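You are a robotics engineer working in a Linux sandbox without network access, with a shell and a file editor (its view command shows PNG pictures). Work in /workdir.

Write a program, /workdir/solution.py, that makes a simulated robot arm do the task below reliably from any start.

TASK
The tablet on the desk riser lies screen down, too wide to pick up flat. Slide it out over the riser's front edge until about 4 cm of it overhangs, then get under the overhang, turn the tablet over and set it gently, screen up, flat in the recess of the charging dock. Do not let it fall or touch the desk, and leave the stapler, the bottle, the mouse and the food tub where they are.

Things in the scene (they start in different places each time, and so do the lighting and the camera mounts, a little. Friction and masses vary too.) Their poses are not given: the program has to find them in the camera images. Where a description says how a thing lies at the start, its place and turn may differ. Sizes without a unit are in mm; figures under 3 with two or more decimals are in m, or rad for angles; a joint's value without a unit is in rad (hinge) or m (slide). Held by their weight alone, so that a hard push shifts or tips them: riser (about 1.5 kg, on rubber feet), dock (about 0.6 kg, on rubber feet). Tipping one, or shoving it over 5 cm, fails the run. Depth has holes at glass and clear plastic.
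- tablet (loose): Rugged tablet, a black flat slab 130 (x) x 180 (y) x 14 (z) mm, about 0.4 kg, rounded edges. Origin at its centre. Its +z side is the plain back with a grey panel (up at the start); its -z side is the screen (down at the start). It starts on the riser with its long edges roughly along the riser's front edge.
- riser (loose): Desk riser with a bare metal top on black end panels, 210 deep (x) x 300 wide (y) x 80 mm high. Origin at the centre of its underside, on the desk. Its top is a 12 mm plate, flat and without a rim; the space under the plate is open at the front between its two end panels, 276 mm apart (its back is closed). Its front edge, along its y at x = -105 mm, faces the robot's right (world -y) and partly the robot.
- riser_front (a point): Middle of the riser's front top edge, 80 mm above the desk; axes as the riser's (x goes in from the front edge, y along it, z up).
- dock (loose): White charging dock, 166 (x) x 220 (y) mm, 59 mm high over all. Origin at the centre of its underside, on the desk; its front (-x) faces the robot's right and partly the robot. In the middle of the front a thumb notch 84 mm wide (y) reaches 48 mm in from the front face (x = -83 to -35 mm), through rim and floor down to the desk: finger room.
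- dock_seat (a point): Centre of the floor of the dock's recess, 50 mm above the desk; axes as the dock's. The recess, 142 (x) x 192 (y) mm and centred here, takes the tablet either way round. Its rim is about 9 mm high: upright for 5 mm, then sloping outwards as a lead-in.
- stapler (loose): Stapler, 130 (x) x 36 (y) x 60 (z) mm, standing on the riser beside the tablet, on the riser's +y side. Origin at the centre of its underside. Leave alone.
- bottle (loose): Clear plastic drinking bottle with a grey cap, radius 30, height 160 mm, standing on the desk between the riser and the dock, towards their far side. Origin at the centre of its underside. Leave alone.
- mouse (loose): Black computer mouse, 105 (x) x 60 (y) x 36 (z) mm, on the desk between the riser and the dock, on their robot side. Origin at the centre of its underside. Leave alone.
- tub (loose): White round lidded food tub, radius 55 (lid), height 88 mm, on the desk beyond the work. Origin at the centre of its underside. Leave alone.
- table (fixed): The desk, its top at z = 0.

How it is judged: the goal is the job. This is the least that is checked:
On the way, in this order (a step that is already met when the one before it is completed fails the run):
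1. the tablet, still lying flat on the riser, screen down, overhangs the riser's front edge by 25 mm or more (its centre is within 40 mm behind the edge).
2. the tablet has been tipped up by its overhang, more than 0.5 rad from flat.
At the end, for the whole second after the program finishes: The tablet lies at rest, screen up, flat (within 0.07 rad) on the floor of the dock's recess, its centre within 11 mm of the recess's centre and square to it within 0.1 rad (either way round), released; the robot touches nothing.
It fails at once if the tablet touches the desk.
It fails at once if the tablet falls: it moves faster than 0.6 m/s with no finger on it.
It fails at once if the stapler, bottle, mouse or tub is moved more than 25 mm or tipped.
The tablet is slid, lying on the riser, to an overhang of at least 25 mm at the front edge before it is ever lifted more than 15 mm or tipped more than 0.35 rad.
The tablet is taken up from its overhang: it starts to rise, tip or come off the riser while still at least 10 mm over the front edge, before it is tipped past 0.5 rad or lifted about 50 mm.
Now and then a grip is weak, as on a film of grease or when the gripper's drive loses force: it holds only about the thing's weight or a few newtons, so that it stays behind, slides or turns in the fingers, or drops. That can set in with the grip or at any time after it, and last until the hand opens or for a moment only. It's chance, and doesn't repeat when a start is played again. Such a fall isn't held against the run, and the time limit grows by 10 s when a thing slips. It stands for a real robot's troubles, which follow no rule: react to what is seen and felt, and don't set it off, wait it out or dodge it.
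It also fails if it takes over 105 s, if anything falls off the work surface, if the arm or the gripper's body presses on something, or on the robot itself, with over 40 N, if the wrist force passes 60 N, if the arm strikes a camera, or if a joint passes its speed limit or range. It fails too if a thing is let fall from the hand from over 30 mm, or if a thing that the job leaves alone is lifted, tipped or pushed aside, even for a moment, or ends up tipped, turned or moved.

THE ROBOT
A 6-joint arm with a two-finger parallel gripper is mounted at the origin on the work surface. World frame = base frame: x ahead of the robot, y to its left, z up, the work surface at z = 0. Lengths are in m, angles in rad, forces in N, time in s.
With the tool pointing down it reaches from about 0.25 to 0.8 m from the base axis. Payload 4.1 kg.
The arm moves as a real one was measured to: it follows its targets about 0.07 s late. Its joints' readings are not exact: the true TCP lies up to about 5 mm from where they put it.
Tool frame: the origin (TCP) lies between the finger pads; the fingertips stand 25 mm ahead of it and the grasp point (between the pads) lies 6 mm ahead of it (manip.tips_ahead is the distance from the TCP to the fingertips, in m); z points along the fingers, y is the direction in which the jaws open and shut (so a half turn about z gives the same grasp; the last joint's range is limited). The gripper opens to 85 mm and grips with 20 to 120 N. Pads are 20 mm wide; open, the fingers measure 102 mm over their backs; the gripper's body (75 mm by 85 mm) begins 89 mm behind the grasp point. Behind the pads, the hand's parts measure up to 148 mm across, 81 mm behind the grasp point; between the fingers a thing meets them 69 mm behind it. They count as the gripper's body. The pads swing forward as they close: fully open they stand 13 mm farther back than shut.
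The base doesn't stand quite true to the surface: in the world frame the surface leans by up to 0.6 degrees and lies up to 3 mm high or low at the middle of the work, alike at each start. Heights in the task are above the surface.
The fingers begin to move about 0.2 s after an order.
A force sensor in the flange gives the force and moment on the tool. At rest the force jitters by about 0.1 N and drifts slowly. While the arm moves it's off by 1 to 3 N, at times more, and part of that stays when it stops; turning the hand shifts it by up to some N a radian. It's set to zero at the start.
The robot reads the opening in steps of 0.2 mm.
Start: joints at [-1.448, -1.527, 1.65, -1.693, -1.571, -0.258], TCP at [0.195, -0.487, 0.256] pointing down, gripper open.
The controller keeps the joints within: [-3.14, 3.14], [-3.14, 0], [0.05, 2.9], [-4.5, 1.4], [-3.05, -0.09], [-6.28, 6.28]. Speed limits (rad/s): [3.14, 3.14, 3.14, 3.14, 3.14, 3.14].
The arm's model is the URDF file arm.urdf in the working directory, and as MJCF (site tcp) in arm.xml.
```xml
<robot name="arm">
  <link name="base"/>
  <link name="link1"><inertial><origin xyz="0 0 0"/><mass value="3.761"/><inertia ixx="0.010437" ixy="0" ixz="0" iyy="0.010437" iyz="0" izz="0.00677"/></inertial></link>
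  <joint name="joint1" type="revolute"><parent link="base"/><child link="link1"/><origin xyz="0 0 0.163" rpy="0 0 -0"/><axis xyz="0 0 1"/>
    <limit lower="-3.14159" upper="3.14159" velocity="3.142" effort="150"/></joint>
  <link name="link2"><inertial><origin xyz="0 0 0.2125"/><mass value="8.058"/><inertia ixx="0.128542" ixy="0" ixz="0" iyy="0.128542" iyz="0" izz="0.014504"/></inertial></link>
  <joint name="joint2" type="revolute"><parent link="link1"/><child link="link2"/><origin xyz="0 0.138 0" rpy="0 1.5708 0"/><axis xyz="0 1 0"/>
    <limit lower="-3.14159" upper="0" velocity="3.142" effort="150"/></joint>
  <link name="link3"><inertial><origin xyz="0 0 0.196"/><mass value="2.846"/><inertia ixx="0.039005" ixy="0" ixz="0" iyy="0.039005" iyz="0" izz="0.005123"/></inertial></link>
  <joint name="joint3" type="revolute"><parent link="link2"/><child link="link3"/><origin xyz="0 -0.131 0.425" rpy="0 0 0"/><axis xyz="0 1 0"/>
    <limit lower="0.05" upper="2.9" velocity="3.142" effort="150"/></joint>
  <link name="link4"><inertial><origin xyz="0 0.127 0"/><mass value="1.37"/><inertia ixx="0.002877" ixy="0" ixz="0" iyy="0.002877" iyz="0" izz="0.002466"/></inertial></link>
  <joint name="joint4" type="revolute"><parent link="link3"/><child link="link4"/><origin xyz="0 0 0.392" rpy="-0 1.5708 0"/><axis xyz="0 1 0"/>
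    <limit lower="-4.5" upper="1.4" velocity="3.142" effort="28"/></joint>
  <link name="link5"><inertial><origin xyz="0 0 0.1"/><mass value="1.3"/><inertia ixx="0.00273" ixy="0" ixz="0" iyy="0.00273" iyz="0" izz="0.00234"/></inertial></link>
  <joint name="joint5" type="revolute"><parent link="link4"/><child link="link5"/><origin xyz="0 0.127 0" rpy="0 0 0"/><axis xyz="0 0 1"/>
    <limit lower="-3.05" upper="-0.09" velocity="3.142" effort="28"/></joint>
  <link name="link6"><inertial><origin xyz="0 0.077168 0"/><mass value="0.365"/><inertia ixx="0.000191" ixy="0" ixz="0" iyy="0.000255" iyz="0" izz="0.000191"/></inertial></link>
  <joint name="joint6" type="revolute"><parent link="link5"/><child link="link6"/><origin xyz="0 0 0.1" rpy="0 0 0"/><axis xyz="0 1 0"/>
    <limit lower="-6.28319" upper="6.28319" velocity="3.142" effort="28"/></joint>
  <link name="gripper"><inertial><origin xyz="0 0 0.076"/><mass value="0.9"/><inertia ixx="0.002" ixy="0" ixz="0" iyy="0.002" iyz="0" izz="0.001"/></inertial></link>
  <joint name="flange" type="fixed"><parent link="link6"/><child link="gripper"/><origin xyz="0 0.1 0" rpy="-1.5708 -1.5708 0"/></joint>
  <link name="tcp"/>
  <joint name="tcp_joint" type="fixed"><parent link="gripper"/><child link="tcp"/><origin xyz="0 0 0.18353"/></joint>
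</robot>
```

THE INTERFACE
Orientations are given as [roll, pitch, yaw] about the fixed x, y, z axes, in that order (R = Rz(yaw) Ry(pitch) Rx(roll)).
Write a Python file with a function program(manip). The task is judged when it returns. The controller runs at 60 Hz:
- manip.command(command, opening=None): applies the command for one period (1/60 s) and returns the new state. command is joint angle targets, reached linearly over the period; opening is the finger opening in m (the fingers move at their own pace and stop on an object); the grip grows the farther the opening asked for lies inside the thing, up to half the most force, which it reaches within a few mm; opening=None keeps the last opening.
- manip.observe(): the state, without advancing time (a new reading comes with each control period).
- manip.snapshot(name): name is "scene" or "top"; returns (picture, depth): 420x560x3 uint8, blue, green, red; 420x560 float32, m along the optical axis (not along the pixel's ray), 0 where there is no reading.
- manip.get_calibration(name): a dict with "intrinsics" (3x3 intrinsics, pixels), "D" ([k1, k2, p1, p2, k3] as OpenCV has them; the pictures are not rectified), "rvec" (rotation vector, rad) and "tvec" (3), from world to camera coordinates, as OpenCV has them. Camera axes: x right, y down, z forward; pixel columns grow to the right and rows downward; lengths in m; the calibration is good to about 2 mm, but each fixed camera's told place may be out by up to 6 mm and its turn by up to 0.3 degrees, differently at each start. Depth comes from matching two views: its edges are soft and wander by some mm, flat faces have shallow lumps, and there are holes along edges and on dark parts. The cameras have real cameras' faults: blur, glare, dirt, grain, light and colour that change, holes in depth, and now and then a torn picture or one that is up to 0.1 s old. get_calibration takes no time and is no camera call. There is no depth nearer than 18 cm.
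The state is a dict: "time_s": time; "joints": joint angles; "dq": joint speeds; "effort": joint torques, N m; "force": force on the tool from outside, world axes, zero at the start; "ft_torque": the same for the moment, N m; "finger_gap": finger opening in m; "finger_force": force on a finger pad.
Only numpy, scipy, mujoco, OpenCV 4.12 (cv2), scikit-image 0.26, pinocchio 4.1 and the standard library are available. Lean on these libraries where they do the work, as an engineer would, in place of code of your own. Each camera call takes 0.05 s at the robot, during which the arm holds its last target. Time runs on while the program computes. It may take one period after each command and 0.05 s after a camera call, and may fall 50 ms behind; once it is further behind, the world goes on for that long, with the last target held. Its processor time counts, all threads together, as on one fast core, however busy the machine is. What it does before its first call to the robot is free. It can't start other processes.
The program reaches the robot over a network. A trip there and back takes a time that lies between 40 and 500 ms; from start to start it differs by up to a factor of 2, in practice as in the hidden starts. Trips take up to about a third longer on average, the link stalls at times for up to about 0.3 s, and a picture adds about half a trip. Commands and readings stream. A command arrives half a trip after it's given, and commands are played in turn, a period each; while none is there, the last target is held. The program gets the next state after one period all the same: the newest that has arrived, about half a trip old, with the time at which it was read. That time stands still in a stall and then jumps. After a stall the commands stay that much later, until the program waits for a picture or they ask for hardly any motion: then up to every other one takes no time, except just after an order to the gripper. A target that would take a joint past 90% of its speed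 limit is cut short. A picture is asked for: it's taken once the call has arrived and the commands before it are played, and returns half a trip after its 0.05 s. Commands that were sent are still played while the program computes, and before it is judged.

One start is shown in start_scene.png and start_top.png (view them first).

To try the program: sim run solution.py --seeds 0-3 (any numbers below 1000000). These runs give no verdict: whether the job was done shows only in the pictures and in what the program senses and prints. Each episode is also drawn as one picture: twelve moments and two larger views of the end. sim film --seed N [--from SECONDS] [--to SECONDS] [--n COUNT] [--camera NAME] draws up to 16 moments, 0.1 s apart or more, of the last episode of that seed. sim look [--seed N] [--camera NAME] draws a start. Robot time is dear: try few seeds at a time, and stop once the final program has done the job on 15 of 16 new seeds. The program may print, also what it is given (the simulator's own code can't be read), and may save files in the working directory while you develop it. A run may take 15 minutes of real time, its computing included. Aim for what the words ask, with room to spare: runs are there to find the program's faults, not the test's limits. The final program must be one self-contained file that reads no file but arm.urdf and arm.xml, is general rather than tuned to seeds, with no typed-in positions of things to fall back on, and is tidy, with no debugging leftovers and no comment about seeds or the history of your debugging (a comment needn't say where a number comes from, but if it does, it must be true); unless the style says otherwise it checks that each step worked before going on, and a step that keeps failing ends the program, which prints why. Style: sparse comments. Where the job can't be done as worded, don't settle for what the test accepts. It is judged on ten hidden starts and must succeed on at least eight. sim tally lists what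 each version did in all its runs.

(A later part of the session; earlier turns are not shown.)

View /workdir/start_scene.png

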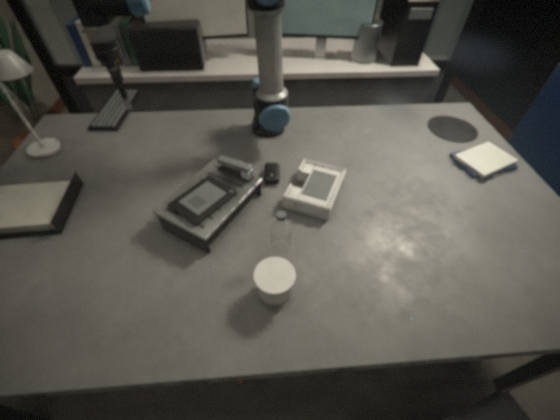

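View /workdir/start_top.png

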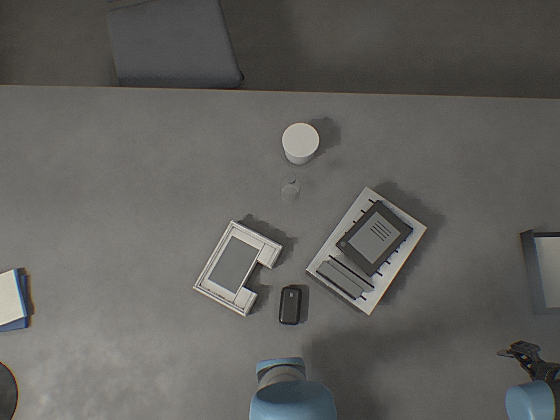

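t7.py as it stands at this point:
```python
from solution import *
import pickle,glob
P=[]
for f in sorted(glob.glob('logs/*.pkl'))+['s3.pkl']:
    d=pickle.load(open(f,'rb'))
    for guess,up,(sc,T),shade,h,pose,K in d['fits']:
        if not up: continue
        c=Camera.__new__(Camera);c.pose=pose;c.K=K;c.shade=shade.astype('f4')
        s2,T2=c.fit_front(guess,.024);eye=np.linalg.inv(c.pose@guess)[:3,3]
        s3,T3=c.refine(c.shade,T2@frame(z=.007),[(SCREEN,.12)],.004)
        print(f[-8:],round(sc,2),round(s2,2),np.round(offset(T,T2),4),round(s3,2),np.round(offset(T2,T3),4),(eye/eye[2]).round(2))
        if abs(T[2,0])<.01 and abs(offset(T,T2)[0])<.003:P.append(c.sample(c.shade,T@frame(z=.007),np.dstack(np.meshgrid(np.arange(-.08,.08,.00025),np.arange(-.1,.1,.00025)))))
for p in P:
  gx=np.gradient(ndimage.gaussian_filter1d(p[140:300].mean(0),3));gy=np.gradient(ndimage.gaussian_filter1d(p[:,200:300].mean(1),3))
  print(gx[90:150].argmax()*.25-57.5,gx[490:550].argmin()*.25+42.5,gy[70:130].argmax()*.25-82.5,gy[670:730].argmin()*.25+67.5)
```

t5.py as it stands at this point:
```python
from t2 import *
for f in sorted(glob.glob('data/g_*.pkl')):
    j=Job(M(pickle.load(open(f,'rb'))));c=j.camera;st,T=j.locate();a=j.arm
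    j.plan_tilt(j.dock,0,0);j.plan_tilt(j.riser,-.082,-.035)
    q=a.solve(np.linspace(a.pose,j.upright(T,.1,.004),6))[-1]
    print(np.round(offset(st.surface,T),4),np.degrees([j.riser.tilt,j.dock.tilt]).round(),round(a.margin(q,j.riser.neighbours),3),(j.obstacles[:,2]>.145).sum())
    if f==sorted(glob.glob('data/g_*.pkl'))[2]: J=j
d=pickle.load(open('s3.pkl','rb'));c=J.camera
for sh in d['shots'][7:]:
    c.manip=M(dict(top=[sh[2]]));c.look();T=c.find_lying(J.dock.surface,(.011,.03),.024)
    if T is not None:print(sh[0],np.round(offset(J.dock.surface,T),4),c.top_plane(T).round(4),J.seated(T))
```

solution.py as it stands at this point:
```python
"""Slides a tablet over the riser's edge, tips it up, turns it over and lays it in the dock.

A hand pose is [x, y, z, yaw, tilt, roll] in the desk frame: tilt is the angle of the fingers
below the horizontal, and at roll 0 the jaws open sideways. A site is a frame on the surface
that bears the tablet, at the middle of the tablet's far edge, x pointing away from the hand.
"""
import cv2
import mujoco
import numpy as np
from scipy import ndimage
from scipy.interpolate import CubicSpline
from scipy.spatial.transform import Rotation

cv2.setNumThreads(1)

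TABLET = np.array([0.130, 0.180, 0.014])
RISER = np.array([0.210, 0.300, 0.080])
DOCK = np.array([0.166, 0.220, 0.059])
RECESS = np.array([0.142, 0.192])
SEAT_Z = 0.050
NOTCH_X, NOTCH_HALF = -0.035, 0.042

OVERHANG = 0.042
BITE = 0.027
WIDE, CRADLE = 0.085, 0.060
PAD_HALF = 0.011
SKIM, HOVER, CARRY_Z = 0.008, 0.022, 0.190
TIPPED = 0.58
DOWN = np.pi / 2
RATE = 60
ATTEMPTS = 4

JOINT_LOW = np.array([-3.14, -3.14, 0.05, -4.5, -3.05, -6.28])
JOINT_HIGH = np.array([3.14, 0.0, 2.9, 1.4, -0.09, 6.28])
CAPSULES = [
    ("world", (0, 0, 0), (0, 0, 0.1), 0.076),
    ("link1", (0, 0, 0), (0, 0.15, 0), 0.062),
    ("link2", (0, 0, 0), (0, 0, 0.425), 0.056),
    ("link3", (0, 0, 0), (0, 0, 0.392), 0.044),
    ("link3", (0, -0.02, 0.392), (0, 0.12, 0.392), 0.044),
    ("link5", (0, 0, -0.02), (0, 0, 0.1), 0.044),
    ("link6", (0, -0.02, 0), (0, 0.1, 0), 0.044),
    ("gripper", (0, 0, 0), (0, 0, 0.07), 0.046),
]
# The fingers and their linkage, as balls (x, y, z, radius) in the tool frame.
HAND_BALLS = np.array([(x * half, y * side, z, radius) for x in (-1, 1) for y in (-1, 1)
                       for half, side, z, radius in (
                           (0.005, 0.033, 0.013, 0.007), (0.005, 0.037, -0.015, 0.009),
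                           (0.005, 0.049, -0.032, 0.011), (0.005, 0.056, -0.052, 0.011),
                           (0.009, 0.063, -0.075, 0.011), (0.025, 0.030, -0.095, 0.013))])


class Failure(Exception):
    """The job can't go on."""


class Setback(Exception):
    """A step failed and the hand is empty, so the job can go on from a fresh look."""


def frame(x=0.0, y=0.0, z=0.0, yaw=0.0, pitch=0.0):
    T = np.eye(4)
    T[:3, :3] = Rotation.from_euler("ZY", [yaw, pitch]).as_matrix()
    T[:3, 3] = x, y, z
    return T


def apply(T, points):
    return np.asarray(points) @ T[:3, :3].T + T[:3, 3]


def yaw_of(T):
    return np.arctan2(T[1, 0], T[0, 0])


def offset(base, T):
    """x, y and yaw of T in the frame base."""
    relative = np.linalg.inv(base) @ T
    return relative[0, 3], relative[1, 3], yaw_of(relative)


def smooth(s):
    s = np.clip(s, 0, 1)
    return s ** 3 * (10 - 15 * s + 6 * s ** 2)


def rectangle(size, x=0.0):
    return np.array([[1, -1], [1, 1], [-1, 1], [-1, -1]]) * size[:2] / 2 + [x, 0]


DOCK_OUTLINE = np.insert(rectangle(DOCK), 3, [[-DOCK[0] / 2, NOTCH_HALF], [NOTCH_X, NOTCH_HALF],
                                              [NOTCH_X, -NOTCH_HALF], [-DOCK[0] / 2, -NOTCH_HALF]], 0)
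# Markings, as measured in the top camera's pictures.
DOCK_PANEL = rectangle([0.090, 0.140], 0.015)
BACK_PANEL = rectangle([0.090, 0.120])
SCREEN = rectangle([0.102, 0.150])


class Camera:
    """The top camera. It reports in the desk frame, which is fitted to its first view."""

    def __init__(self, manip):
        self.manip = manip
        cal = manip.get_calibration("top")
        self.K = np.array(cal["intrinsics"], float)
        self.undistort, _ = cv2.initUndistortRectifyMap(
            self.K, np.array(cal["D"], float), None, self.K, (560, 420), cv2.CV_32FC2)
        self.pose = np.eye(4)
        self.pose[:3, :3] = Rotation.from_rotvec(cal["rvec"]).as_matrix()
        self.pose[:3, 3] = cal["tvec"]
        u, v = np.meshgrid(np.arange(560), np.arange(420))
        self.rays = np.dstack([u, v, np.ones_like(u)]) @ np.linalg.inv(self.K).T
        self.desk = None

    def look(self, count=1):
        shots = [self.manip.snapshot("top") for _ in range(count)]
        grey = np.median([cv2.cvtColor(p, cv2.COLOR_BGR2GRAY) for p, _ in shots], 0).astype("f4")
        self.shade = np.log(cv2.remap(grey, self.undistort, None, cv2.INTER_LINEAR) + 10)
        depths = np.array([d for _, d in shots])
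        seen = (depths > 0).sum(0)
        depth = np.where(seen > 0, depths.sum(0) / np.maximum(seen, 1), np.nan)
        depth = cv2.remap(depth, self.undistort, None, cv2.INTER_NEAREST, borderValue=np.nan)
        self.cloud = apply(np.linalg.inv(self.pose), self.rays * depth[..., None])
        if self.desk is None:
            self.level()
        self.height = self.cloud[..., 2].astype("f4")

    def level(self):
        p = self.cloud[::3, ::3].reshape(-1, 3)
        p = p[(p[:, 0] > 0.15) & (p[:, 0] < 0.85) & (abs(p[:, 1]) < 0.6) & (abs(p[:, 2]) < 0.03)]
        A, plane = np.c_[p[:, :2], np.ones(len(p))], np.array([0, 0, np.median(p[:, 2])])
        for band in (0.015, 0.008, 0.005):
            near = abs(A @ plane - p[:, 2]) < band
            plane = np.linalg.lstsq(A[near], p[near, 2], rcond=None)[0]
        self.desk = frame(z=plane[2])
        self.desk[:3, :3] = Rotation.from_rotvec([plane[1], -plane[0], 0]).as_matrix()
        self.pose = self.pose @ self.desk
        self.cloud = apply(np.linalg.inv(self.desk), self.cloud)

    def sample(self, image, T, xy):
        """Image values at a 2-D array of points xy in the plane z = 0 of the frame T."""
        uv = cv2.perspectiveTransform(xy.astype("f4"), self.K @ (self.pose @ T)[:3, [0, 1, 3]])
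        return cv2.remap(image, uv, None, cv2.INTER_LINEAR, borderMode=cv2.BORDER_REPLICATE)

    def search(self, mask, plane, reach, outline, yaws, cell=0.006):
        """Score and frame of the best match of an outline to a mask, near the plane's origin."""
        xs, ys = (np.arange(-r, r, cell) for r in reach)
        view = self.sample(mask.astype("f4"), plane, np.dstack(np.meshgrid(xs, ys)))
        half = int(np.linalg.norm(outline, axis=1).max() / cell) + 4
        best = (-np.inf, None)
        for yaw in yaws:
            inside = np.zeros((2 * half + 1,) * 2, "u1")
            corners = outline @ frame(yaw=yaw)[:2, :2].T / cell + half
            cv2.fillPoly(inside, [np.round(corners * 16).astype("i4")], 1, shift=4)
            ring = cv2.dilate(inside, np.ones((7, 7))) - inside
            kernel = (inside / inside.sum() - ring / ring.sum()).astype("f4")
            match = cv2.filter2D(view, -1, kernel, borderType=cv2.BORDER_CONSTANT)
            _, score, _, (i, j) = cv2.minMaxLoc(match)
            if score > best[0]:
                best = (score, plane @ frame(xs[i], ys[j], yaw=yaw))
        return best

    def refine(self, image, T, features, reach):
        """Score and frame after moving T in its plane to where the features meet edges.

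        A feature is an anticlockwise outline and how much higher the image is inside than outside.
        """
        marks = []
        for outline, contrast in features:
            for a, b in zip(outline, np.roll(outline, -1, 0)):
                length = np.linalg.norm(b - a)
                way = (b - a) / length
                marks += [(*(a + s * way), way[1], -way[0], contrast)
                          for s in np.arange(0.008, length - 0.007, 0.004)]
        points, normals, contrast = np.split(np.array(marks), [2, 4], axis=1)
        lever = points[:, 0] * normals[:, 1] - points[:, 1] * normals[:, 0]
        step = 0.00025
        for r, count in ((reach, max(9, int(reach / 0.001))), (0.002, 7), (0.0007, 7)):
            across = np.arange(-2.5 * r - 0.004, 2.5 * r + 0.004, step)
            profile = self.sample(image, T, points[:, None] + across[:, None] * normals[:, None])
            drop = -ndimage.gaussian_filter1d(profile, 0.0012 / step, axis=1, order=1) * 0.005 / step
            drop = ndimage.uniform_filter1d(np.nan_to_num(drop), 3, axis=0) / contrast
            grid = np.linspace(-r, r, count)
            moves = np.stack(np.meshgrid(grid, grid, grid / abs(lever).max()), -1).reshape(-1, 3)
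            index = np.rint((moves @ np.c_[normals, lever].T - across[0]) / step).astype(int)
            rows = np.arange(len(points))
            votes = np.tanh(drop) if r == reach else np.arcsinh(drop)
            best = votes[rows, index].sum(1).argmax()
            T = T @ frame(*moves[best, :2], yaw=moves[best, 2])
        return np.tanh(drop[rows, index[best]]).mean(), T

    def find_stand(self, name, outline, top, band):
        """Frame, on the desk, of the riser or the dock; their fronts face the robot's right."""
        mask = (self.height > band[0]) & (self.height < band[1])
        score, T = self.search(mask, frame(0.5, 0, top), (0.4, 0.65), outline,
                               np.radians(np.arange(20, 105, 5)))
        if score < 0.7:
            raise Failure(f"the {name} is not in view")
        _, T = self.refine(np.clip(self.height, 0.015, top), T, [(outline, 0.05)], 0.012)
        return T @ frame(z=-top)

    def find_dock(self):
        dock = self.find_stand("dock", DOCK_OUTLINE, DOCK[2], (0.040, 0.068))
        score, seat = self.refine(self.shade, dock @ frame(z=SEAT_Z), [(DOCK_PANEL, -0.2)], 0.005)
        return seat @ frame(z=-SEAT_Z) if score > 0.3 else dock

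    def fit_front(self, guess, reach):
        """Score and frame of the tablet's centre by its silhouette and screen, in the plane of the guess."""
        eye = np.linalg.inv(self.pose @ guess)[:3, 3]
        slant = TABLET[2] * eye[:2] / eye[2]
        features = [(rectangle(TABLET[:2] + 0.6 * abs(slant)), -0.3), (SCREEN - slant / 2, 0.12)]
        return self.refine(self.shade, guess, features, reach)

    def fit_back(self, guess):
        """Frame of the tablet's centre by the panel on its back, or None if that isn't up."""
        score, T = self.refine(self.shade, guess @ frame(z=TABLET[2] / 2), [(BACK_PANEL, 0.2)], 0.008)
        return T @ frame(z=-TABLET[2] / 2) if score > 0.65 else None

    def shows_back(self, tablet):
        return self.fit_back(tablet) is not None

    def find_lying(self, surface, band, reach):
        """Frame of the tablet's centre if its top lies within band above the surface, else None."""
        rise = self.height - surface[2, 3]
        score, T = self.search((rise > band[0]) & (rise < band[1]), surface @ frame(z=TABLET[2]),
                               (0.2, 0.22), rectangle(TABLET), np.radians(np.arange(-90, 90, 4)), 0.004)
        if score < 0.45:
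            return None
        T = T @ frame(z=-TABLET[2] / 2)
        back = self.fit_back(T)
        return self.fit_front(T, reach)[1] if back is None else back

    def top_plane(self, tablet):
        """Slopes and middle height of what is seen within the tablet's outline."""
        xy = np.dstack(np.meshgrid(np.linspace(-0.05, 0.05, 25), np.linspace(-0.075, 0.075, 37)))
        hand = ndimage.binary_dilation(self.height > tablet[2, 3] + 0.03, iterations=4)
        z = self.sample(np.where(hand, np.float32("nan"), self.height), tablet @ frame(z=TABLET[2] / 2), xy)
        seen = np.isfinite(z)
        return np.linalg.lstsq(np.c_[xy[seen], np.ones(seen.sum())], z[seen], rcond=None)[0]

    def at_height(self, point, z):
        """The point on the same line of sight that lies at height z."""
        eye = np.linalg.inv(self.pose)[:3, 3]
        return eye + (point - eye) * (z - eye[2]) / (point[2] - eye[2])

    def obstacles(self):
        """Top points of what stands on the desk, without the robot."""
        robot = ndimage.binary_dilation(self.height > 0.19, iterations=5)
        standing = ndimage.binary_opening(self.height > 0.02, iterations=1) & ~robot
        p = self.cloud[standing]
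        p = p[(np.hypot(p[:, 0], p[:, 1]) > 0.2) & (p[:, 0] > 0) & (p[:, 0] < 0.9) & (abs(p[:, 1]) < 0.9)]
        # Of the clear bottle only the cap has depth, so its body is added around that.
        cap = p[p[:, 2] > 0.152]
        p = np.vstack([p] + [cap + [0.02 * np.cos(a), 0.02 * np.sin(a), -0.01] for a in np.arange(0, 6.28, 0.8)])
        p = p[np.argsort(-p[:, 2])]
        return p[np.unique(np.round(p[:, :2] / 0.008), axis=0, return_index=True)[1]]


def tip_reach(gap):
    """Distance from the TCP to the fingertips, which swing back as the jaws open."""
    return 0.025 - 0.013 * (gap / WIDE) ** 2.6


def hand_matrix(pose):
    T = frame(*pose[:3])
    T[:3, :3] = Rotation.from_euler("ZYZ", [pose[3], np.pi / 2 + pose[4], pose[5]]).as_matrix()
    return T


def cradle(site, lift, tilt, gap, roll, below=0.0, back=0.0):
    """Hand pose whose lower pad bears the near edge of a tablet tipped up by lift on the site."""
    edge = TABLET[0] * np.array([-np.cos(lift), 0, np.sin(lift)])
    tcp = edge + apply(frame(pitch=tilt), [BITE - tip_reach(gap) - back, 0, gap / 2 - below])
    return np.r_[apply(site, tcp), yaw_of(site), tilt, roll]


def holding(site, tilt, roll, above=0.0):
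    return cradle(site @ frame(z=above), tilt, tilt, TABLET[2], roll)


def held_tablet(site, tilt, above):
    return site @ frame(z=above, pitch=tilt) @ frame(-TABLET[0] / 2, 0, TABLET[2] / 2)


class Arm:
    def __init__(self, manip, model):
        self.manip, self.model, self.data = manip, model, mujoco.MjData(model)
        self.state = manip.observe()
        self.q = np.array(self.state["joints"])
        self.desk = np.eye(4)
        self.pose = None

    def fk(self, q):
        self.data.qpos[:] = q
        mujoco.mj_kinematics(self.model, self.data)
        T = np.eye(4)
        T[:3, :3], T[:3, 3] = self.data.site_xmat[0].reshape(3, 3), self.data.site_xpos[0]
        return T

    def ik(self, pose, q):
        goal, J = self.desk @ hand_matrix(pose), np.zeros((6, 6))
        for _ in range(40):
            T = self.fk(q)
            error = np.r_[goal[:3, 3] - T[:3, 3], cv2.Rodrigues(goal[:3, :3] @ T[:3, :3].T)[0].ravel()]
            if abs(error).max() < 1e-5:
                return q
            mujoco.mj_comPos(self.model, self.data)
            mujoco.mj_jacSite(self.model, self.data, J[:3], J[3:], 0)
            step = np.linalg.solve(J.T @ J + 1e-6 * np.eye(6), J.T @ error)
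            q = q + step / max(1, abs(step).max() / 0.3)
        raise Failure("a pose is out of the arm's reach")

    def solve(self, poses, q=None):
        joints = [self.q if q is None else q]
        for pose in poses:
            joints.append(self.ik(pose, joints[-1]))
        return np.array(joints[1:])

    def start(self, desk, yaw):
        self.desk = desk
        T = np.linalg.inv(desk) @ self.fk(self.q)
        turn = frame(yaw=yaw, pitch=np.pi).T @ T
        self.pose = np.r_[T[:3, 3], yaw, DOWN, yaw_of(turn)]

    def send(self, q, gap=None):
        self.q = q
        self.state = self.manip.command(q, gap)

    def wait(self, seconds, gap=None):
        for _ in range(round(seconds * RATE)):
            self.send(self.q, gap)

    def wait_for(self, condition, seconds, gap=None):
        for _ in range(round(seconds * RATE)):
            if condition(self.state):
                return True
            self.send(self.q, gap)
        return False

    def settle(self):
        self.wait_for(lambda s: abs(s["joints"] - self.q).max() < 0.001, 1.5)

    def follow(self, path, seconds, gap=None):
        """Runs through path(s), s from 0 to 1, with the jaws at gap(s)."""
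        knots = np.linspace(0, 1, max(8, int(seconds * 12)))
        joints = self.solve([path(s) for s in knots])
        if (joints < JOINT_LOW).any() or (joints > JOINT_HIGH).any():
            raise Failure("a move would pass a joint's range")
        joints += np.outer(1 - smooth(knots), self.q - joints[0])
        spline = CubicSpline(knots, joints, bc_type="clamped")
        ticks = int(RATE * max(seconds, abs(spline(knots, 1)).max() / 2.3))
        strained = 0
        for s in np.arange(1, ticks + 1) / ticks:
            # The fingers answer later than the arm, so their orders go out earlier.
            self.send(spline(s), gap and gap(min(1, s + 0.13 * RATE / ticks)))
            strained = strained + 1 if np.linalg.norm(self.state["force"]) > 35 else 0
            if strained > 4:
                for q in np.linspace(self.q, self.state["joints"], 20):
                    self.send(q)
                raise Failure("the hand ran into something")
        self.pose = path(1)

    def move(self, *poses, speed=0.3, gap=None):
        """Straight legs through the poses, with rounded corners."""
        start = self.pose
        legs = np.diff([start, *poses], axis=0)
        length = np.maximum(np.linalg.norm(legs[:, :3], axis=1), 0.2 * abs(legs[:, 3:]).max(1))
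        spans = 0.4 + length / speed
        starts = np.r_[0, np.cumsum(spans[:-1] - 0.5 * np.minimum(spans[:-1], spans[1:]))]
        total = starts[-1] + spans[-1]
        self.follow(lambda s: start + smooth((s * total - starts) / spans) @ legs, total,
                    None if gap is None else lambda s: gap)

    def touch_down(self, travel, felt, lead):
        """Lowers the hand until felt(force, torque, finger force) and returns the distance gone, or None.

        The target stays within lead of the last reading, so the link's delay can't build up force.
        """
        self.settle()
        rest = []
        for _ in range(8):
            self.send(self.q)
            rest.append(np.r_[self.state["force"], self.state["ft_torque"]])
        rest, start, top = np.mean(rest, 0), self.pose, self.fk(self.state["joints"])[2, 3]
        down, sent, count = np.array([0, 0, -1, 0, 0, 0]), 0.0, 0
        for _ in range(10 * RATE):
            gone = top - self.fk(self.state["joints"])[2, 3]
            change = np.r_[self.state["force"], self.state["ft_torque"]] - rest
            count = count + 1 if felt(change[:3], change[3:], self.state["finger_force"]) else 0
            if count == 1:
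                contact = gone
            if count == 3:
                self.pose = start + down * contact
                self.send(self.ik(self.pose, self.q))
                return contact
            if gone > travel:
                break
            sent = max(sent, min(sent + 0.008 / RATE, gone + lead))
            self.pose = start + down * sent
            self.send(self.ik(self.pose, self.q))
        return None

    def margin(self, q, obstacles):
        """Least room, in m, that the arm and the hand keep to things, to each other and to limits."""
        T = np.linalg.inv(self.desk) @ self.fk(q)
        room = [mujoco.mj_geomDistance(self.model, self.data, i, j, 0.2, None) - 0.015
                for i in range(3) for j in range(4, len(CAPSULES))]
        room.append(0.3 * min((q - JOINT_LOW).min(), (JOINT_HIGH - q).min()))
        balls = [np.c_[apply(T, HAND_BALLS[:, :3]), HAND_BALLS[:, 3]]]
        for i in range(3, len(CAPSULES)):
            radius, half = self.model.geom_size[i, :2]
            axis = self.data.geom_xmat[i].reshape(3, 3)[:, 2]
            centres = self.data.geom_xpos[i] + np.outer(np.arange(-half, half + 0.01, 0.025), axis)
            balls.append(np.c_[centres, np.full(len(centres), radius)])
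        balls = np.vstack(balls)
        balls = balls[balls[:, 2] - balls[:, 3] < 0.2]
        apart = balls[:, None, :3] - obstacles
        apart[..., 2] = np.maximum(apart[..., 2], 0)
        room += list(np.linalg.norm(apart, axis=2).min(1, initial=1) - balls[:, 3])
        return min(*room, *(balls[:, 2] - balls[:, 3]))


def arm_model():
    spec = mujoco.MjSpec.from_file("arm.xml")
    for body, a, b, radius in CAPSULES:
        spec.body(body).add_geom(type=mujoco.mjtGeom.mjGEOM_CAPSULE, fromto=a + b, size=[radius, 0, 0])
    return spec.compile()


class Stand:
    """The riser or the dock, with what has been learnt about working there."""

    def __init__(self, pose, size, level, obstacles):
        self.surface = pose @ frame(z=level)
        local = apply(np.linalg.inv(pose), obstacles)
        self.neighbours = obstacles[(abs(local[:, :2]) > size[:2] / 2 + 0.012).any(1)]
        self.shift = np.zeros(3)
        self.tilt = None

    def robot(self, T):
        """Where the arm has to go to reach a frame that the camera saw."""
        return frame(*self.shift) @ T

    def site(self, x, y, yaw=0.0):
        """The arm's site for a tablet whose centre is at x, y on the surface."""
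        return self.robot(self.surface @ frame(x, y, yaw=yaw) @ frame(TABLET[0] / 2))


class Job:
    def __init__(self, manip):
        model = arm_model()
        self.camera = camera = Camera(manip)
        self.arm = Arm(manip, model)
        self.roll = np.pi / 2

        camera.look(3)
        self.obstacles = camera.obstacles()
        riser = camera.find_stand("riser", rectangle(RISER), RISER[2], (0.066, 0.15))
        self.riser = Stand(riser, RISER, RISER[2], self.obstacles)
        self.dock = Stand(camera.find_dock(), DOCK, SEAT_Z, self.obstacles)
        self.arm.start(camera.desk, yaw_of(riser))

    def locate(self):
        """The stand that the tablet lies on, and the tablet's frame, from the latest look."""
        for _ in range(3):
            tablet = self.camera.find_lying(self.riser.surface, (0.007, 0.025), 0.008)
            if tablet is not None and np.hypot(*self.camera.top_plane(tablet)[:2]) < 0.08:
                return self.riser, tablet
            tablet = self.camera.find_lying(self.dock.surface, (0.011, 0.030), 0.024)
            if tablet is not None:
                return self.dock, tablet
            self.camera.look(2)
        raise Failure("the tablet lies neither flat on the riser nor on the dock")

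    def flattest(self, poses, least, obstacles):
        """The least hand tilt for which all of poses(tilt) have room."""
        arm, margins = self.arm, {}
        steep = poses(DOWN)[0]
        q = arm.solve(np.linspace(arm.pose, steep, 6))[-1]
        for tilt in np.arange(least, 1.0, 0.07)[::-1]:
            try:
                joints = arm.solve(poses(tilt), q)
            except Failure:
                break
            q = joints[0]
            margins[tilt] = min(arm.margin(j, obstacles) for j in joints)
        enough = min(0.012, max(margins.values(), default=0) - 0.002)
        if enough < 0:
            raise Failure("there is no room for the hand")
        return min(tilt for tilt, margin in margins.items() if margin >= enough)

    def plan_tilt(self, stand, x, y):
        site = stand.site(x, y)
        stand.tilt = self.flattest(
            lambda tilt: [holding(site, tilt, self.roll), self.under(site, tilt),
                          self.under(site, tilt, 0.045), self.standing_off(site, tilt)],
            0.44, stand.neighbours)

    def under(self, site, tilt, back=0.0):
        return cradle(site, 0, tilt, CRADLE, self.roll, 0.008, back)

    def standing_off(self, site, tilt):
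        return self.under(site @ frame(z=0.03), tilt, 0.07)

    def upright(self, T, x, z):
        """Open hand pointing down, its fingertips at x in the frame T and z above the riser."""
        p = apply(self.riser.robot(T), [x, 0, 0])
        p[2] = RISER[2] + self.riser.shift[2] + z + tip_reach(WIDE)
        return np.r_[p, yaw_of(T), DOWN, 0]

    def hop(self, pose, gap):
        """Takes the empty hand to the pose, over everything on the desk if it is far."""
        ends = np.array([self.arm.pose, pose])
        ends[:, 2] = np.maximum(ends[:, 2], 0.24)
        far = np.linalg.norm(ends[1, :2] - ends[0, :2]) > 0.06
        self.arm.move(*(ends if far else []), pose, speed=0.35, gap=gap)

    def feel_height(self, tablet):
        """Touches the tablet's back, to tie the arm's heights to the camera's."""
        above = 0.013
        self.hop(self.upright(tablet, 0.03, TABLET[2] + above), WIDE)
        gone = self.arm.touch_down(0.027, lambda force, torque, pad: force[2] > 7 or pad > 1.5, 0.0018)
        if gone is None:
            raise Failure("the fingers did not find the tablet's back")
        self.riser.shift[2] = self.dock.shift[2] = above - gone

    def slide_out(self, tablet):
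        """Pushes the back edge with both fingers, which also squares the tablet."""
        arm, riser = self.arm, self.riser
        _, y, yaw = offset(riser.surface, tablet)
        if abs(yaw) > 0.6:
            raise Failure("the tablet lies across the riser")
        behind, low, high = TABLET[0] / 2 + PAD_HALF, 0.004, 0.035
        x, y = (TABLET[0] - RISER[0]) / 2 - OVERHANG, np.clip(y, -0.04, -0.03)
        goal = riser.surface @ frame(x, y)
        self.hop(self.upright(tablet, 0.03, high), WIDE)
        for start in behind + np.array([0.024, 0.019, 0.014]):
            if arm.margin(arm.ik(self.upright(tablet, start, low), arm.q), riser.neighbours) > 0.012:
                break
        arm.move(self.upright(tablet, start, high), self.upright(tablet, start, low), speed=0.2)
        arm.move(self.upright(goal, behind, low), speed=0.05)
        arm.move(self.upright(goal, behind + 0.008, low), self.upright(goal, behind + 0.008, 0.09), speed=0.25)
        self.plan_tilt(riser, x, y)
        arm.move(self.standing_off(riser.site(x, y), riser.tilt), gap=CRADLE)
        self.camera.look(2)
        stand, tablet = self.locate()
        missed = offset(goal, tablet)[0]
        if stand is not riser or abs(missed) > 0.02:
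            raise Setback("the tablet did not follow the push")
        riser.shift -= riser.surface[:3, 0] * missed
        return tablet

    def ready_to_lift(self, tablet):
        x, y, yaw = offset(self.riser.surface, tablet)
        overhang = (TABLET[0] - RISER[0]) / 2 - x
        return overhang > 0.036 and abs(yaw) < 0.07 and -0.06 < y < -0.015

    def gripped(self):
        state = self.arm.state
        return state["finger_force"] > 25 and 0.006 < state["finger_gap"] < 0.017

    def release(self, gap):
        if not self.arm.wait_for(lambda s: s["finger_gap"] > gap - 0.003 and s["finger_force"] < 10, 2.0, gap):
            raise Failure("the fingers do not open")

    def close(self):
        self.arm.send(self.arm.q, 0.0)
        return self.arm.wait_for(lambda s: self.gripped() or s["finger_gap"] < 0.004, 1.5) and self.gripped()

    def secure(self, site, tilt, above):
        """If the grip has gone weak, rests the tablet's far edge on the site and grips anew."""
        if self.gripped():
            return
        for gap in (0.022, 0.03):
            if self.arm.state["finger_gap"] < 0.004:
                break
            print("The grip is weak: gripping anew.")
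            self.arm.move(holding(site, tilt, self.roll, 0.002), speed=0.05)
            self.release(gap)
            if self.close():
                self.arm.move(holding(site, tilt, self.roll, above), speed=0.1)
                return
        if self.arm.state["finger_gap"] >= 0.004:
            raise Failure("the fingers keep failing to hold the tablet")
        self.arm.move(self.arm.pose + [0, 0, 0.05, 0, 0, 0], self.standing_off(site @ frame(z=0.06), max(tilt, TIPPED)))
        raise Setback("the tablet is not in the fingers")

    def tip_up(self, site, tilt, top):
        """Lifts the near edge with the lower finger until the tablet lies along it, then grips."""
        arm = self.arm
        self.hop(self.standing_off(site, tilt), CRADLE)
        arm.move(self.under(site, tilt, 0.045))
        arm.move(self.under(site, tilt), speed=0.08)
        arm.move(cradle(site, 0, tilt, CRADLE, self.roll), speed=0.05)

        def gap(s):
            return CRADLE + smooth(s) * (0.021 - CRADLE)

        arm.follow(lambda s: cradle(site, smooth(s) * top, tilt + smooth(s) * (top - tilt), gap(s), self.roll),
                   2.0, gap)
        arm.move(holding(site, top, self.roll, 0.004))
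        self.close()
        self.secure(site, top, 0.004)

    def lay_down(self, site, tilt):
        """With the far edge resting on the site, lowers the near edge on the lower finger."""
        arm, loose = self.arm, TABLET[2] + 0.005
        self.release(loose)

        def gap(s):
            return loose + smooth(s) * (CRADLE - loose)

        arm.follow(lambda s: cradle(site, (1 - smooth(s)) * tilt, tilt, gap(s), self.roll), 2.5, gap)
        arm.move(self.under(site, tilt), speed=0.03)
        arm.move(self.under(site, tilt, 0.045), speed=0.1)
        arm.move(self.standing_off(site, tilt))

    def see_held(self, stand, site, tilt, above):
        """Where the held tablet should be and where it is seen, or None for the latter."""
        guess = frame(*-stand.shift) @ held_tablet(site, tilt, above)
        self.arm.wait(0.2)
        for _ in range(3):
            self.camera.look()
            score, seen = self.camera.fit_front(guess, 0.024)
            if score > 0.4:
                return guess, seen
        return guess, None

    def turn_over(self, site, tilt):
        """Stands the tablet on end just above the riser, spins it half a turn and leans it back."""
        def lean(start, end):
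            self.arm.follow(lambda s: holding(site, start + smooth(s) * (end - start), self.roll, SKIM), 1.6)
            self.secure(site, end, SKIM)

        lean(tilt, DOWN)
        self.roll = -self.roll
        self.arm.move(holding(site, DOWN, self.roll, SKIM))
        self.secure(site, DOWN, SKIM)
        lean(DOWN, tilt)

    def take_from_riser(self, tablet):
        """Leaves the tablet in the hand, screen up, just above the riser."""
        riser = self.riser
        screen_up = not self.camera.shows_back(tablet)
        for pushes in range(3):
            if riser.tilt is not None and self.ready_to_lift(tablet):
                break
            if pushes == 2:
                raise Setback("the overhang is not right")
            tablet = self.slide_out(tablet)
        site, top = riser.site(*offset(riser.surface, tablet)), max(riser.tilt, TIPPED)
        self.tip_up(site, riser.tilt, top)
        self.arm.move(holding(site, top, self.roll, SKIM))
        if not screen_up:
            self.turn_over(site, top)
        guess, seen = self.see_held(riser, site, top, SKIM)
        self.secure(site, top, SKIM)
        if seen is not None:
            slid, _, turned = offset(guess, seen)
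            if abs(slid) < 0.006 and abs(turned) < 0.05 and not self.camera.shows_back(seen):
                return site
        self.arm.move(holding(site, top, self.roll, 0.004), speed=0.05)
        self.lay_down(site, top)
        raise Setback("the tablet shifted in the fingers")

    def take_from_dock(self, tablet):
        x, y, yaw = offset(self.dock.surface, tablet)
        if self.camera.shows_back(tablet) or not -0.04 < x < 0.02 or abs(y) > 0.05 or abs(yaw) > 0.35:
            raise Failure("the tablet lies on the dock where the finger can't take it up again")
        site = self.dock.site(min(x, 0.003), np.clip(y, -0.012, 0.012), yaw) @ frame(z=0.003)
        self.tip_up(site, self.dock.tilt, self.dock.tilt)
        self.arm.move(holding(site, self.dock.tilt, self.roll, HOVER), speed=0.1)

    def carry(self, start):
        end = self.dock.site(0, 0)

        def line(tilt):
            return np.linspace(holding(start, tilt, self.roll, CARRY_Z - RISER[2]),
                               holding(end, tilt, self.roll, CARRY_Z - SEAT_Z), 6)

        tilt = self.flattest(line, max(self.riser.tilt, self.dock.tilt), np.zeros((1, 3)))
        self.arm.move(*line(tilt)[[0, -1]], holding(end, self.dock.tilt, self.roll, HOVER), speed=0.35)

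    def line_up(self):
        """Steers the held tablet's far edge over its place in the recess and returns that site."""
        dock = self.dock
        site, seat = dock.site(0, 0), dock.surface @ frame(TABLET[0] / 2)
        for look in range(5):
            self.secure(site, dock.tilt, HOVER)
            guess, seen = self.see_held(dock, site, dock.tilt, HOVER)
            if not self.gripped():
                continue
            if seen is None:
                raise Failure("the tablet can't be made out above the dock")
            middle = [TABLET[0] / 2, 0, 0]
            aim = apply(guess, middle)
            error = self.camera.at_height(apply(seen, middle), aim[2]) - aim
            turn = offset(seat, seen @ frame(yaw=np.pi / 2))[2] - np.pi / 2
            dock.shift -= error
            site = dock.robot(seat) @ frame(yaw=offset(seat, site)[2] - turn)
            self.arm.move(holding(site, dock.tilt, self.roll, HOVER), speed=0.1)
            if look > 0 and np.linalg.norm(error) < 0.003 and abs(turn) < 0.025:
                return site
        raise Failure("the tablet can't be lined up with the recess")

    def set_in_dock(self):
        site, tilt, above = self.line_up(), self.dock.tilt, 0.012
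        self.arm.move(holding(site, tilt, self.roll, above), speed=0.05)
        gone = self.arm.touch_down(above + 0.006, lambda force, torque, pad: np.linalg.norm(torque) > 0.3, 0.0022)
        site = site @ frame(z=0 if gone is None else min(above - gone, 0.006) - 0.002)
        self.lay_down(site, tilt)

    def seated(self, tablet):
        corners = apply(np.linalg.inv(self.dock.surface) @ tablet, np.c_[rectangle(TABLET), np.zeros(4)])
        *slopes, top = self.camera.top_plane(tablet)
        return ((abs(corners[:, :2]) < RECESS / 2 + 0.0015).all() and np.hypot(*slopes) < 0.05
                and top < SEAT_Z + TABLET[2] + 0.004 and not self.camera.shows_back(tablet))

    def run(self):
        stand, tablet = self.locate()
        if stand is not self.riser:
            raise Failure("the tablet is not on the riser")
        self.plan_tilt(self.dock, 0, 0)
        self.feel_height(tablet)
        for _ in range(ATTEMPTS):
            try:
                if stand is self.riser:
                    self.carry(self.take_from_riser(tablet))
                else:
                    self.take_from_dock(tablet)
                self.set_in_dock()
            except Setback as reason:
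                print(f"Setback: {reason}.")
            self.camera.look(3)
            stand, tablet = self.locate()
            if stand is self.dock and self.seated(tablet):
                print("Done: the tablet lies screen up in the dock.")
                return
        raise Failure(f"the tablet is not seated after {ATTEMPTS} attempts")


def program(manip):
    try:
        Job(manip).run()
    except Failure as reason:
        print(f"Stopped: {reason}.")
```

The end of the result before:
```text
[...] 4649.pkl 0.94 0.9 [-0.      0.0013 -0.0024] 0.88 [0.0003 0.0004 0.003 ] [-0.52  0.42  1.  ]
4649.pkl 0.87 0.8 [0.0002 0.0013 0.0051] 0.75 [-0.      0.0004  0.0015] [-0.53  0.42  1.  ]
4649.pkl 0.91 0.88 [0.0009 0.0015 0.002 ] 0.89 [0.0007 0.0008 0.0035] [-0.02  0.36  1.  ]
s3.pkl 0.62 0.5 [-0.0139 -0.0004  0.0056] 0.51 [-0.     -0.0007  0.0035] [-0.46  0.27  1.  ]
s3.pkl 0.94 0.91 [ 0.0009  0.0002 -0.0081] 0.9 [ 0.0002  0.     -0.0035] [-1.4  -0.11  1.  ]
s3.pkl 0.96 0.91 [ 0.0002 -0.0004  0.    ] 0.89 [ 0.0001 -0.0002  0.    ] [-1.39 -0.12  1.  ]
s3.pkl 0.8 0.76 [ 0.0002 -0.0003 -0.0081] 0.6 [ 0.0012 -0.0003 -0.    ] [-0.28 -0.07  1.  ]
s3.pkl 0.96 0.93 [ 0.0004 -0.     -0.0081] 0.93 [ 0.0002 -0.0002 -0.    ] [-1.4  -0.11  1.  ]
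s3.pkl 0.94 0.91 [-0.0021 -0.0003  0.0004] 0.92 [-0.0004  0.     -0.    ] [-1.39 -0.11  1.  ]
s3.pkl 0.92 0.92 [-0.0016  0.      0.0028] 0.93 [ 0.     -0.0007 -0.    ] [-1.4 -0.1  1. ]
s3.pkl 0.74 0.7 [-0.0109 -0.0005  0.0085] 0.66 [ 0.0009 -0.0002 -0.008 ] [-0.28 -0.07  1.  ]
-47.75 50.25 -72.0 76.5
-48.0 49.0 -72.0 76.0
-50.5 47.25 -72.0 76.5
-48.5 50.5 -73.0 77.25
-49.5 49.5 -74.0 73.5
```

```bash
cd /workdir; python3 - <<'E'
s=open('solution.py').read()
def rep(a,b):
    global s
    assert s.count(a)==1,(s.count(a),a);s=s.replace(a,b)
rep("SCREEN = rectangle([0.102, 0.150])","SCREEN = rectangle([0.100, 0.150])")
rep('''    def fit_front(self, guess, reach):
        """Score and frame of the tablet's centre by its silhouette and screen, in the plane of the guess."""
        eye = np.linalg.inv(self.pose @ guess)[:3, 3]
        slant = TABLET[2] * eye[:2] / eye[2]
        features = [(rectangle(TABLET[:2] + 0.6 * abs(slant)), -0.3), (SCREEN - slant / 2, 0.12)]
        return self.refine(self.shade, guess, features, reach)
''','''    def silhouette_and_screen(self, tablet):
        """Both outlines as they appear in the tablet's middle plane."""
        eye = np.linalg.inv(self.pose @ tablet)[:3, 3]
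        slant = TABLET[2] * eye[:2] / eye[2]
        return rectangle(TABLET[:2] + 0.6 * abs(slant)), SCREEN - slant / 2

    def fit_front(self, guess):
        """Frame of the centre of the tablet, screen up, in the plane of the guess."""
        silhouette, screen = self.silhouette_and_screen(guess)
        return self.refine(self.shade, guess, [(silhouette, -0.3), (screen, 0.12)], 0.007)[1]

    def find_held(self, guess):
        """Frame of the centre of the tablet in the hand, or None if it isn't near the guess."""
        above = apply(np.linalg.inv(guess), self.cloud)[..., 2].astype("f4")
        above = np.nan_to_num(np.clip(above, -0.018, 0.002), nan=-0.008)
        score, T = self.refine(above, guess, [(self.silhouette_and_screen(guess)[0], 0.012)], 0.028)
        return self.fit_front(T) if score > 0.3 else None
''')
rep("def find_lying(self, surface, band, reach):","def find_lying(self, surface, band):")
rep("self.fit_front(T, reach)[1]","self.fit_front(T)")
rep("(0.007, 0.025), 0.008)","(0.007, 0.025))");rep("(0.011, 0.030), 0.024)","(0.011, 0.030))")
rep('''            score, seen = self.camera.fit_front(guess, 0.024)
            if score > 0.4:
                return guess, seen
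        return guess, None
''','''            seen = self.camera.find_held(guess)
            if seen is not None:
                break
        return guess, seen
''')
open('solution.py','w').write(s)
E
sed -i 's/,(.011,.03),.024)/,(.011,.03))/' t5.py; python3 t5.py | tail -12
cat > t7.py <<'E'
from solution import *
import pickle,glob
_r=Camera.refine;R=[]
def r(*a):
    x=_r(*a);R.append(x);return x
Camera.refine=r
def cam(shade,h,pose,K):
    c=Camera.__new__(Camera);c.pose=pose;c.K=K;c.shade=shade.astype('f4');c.height=h.astype('f4')
    u,v=np.meshgrid(np.arange(560),np.arange(420));I=np.linalg.inv(pose);ray=np.dstack([u,v,u*0+1])@np.linalg.inv(K).T@I[:3,:3].T
    c.cloud=I[:3,3]+ray*((c.height-I[2,3])/ray[...,2])[...,None];return c
for f in sorted(glob.glob('logs/*.pkl'))+['s3.pkl']:
    d=pickle.load(open(f,'rb'))
    for guess,up,(sc,T),shade,h,pose,K in d['fits']:
        if not up or abs(guess[2,0])<.1: continue
        c=cam(shade,h,pose,K);T2=c.find_held(guess)
        print(f[-8:],round(R[-2][0],2),np.round(offset(T,R[-2][1]),4),round(R[-1][0],2),np.round(offset(T,T2),4))
E
python3 t7.py
```

```text
43.1583 [ 0.0024 -0.0004 -0.0027] [-0.0027 -0.0047  0.0656] True
43.6583 [ 0.0023 -0.0003 -0.0027] [ 0.0045 -0.008   0.0657] True
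44.1917 [ 0.0022 -0.0004 -0.0027] [ 0.0182 -0.015   0.0654] True
62.0333 [ 0.0021 -0.0002  0.0048] [ 0.0026 -0.005   0.0656] True
62.6167 [ 0.002  -0.0002  0.0048] [ 0.0108 -0.0047  0.065 ] True
63.1583 [0.002  0.0001 0.0048] [ 0.0123 -0.0097  0.0649] True
82.5583 [ 0.0019 -0.0001  0.002 ] [ 0.0182 -0.0129  0.0654] True
83.1667 [0.0018 0.0001 0.0052] [-0.0044 -0.0024  0.0658] True
83.7917 [ 0.0018 -0.0002  0.0052] [-0.005  -0.0019  0.0654] True
101.6 [ 0.0031 -0.      0.0048] [ 0.0008 -0.0128  0.0652] True
102.15 [ 0.0032 -0.0002  0.0076] [ 0.     -0.0085  0.0653] True
102.7333 [ 0.0031 -0.      0.0048] [ 0.0088 -0.008   0.0654] True
9337.pkl 0.34 [ 0.0074 -0.0003 -0.0113] 0.7 [-0.0005 -0.0002  0.0071]
9337.pkl 0.5 [-0.0016 -0.003   0.0092] 0.91 [-0.0003  0.0008  0.0012]
9337.pkl 0.46 [-0.0023 -0.0046 -0.0118] 0.92 [-0.0003  0.0006 -0.0038]
9378.pkl 0.43 [0.01   0.0018 0.0171] 0.81 [0.0003 0.0022 0.0199]
9378.pkl 0.57 [ 0.0068  0.0055 -0.0118] 0.83 [-0.0002  0.0017  0.0121]
9378.pkl 0.59 [ 0.0064 -0.0014 -0.0005] 0.88 [-0.0004  0.001  -0.0005]
5720.pkl 0.4 [ 0.0061 -0.0032 -0.0011] 0.76 [-0.0009  0.002   0.0117]
5720.pkl 0.57 [-0.0042 -0.0007  0.0052] 0.86 [-0.0014  0.0004  0.0052]
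5720.pkl 0.57 [ 0.0028  0.0032 -0.009 ] 0.91 [-0.0014  0.0004  0.0097]
4649.pkl 0.41 [0.0089 0.0001 0.0337] 0.86 [ 0.0014 -0.0004  0.0019]
4649.pkl 0.59 [0.0002 0.0014 0.0245] 0.9 [-0.0001  0.0014 -0.0042]
4649.pkl 0.57 [ 0.0025 -0.0005  0.0408] 0.82 [0.0002 0.0014 0.0071]
s3.pkl 0.5 [-0.003   0.0003  0.0225] 0.58 [-0.0004 -0.0003  0.0014]
s3.pkl 0.49 [ 0.0041 -0.0005  0.0003] 0.87 [ 0.0008  0.0004 -0.0132]
s3.pkl 0.55 [ 0.0042  0.     -0.0475] 0.84 [ 0.0006 -0.0007 -0.0028]
s3.pkl 0.51 [-0.0017 -0.0014  0.0104] 0.92 [ 0.0004  0.0001 -0.0082]
s3.pkl 0.44 [ 0.0018 -0.0028  0.0707] 0.91 [-0.0022  0.      0.0014]
s3.pkl 0.43 [-0.0004  0.      0.0637] 0.91 [-0.0015  0.0001  0.002 ]
```

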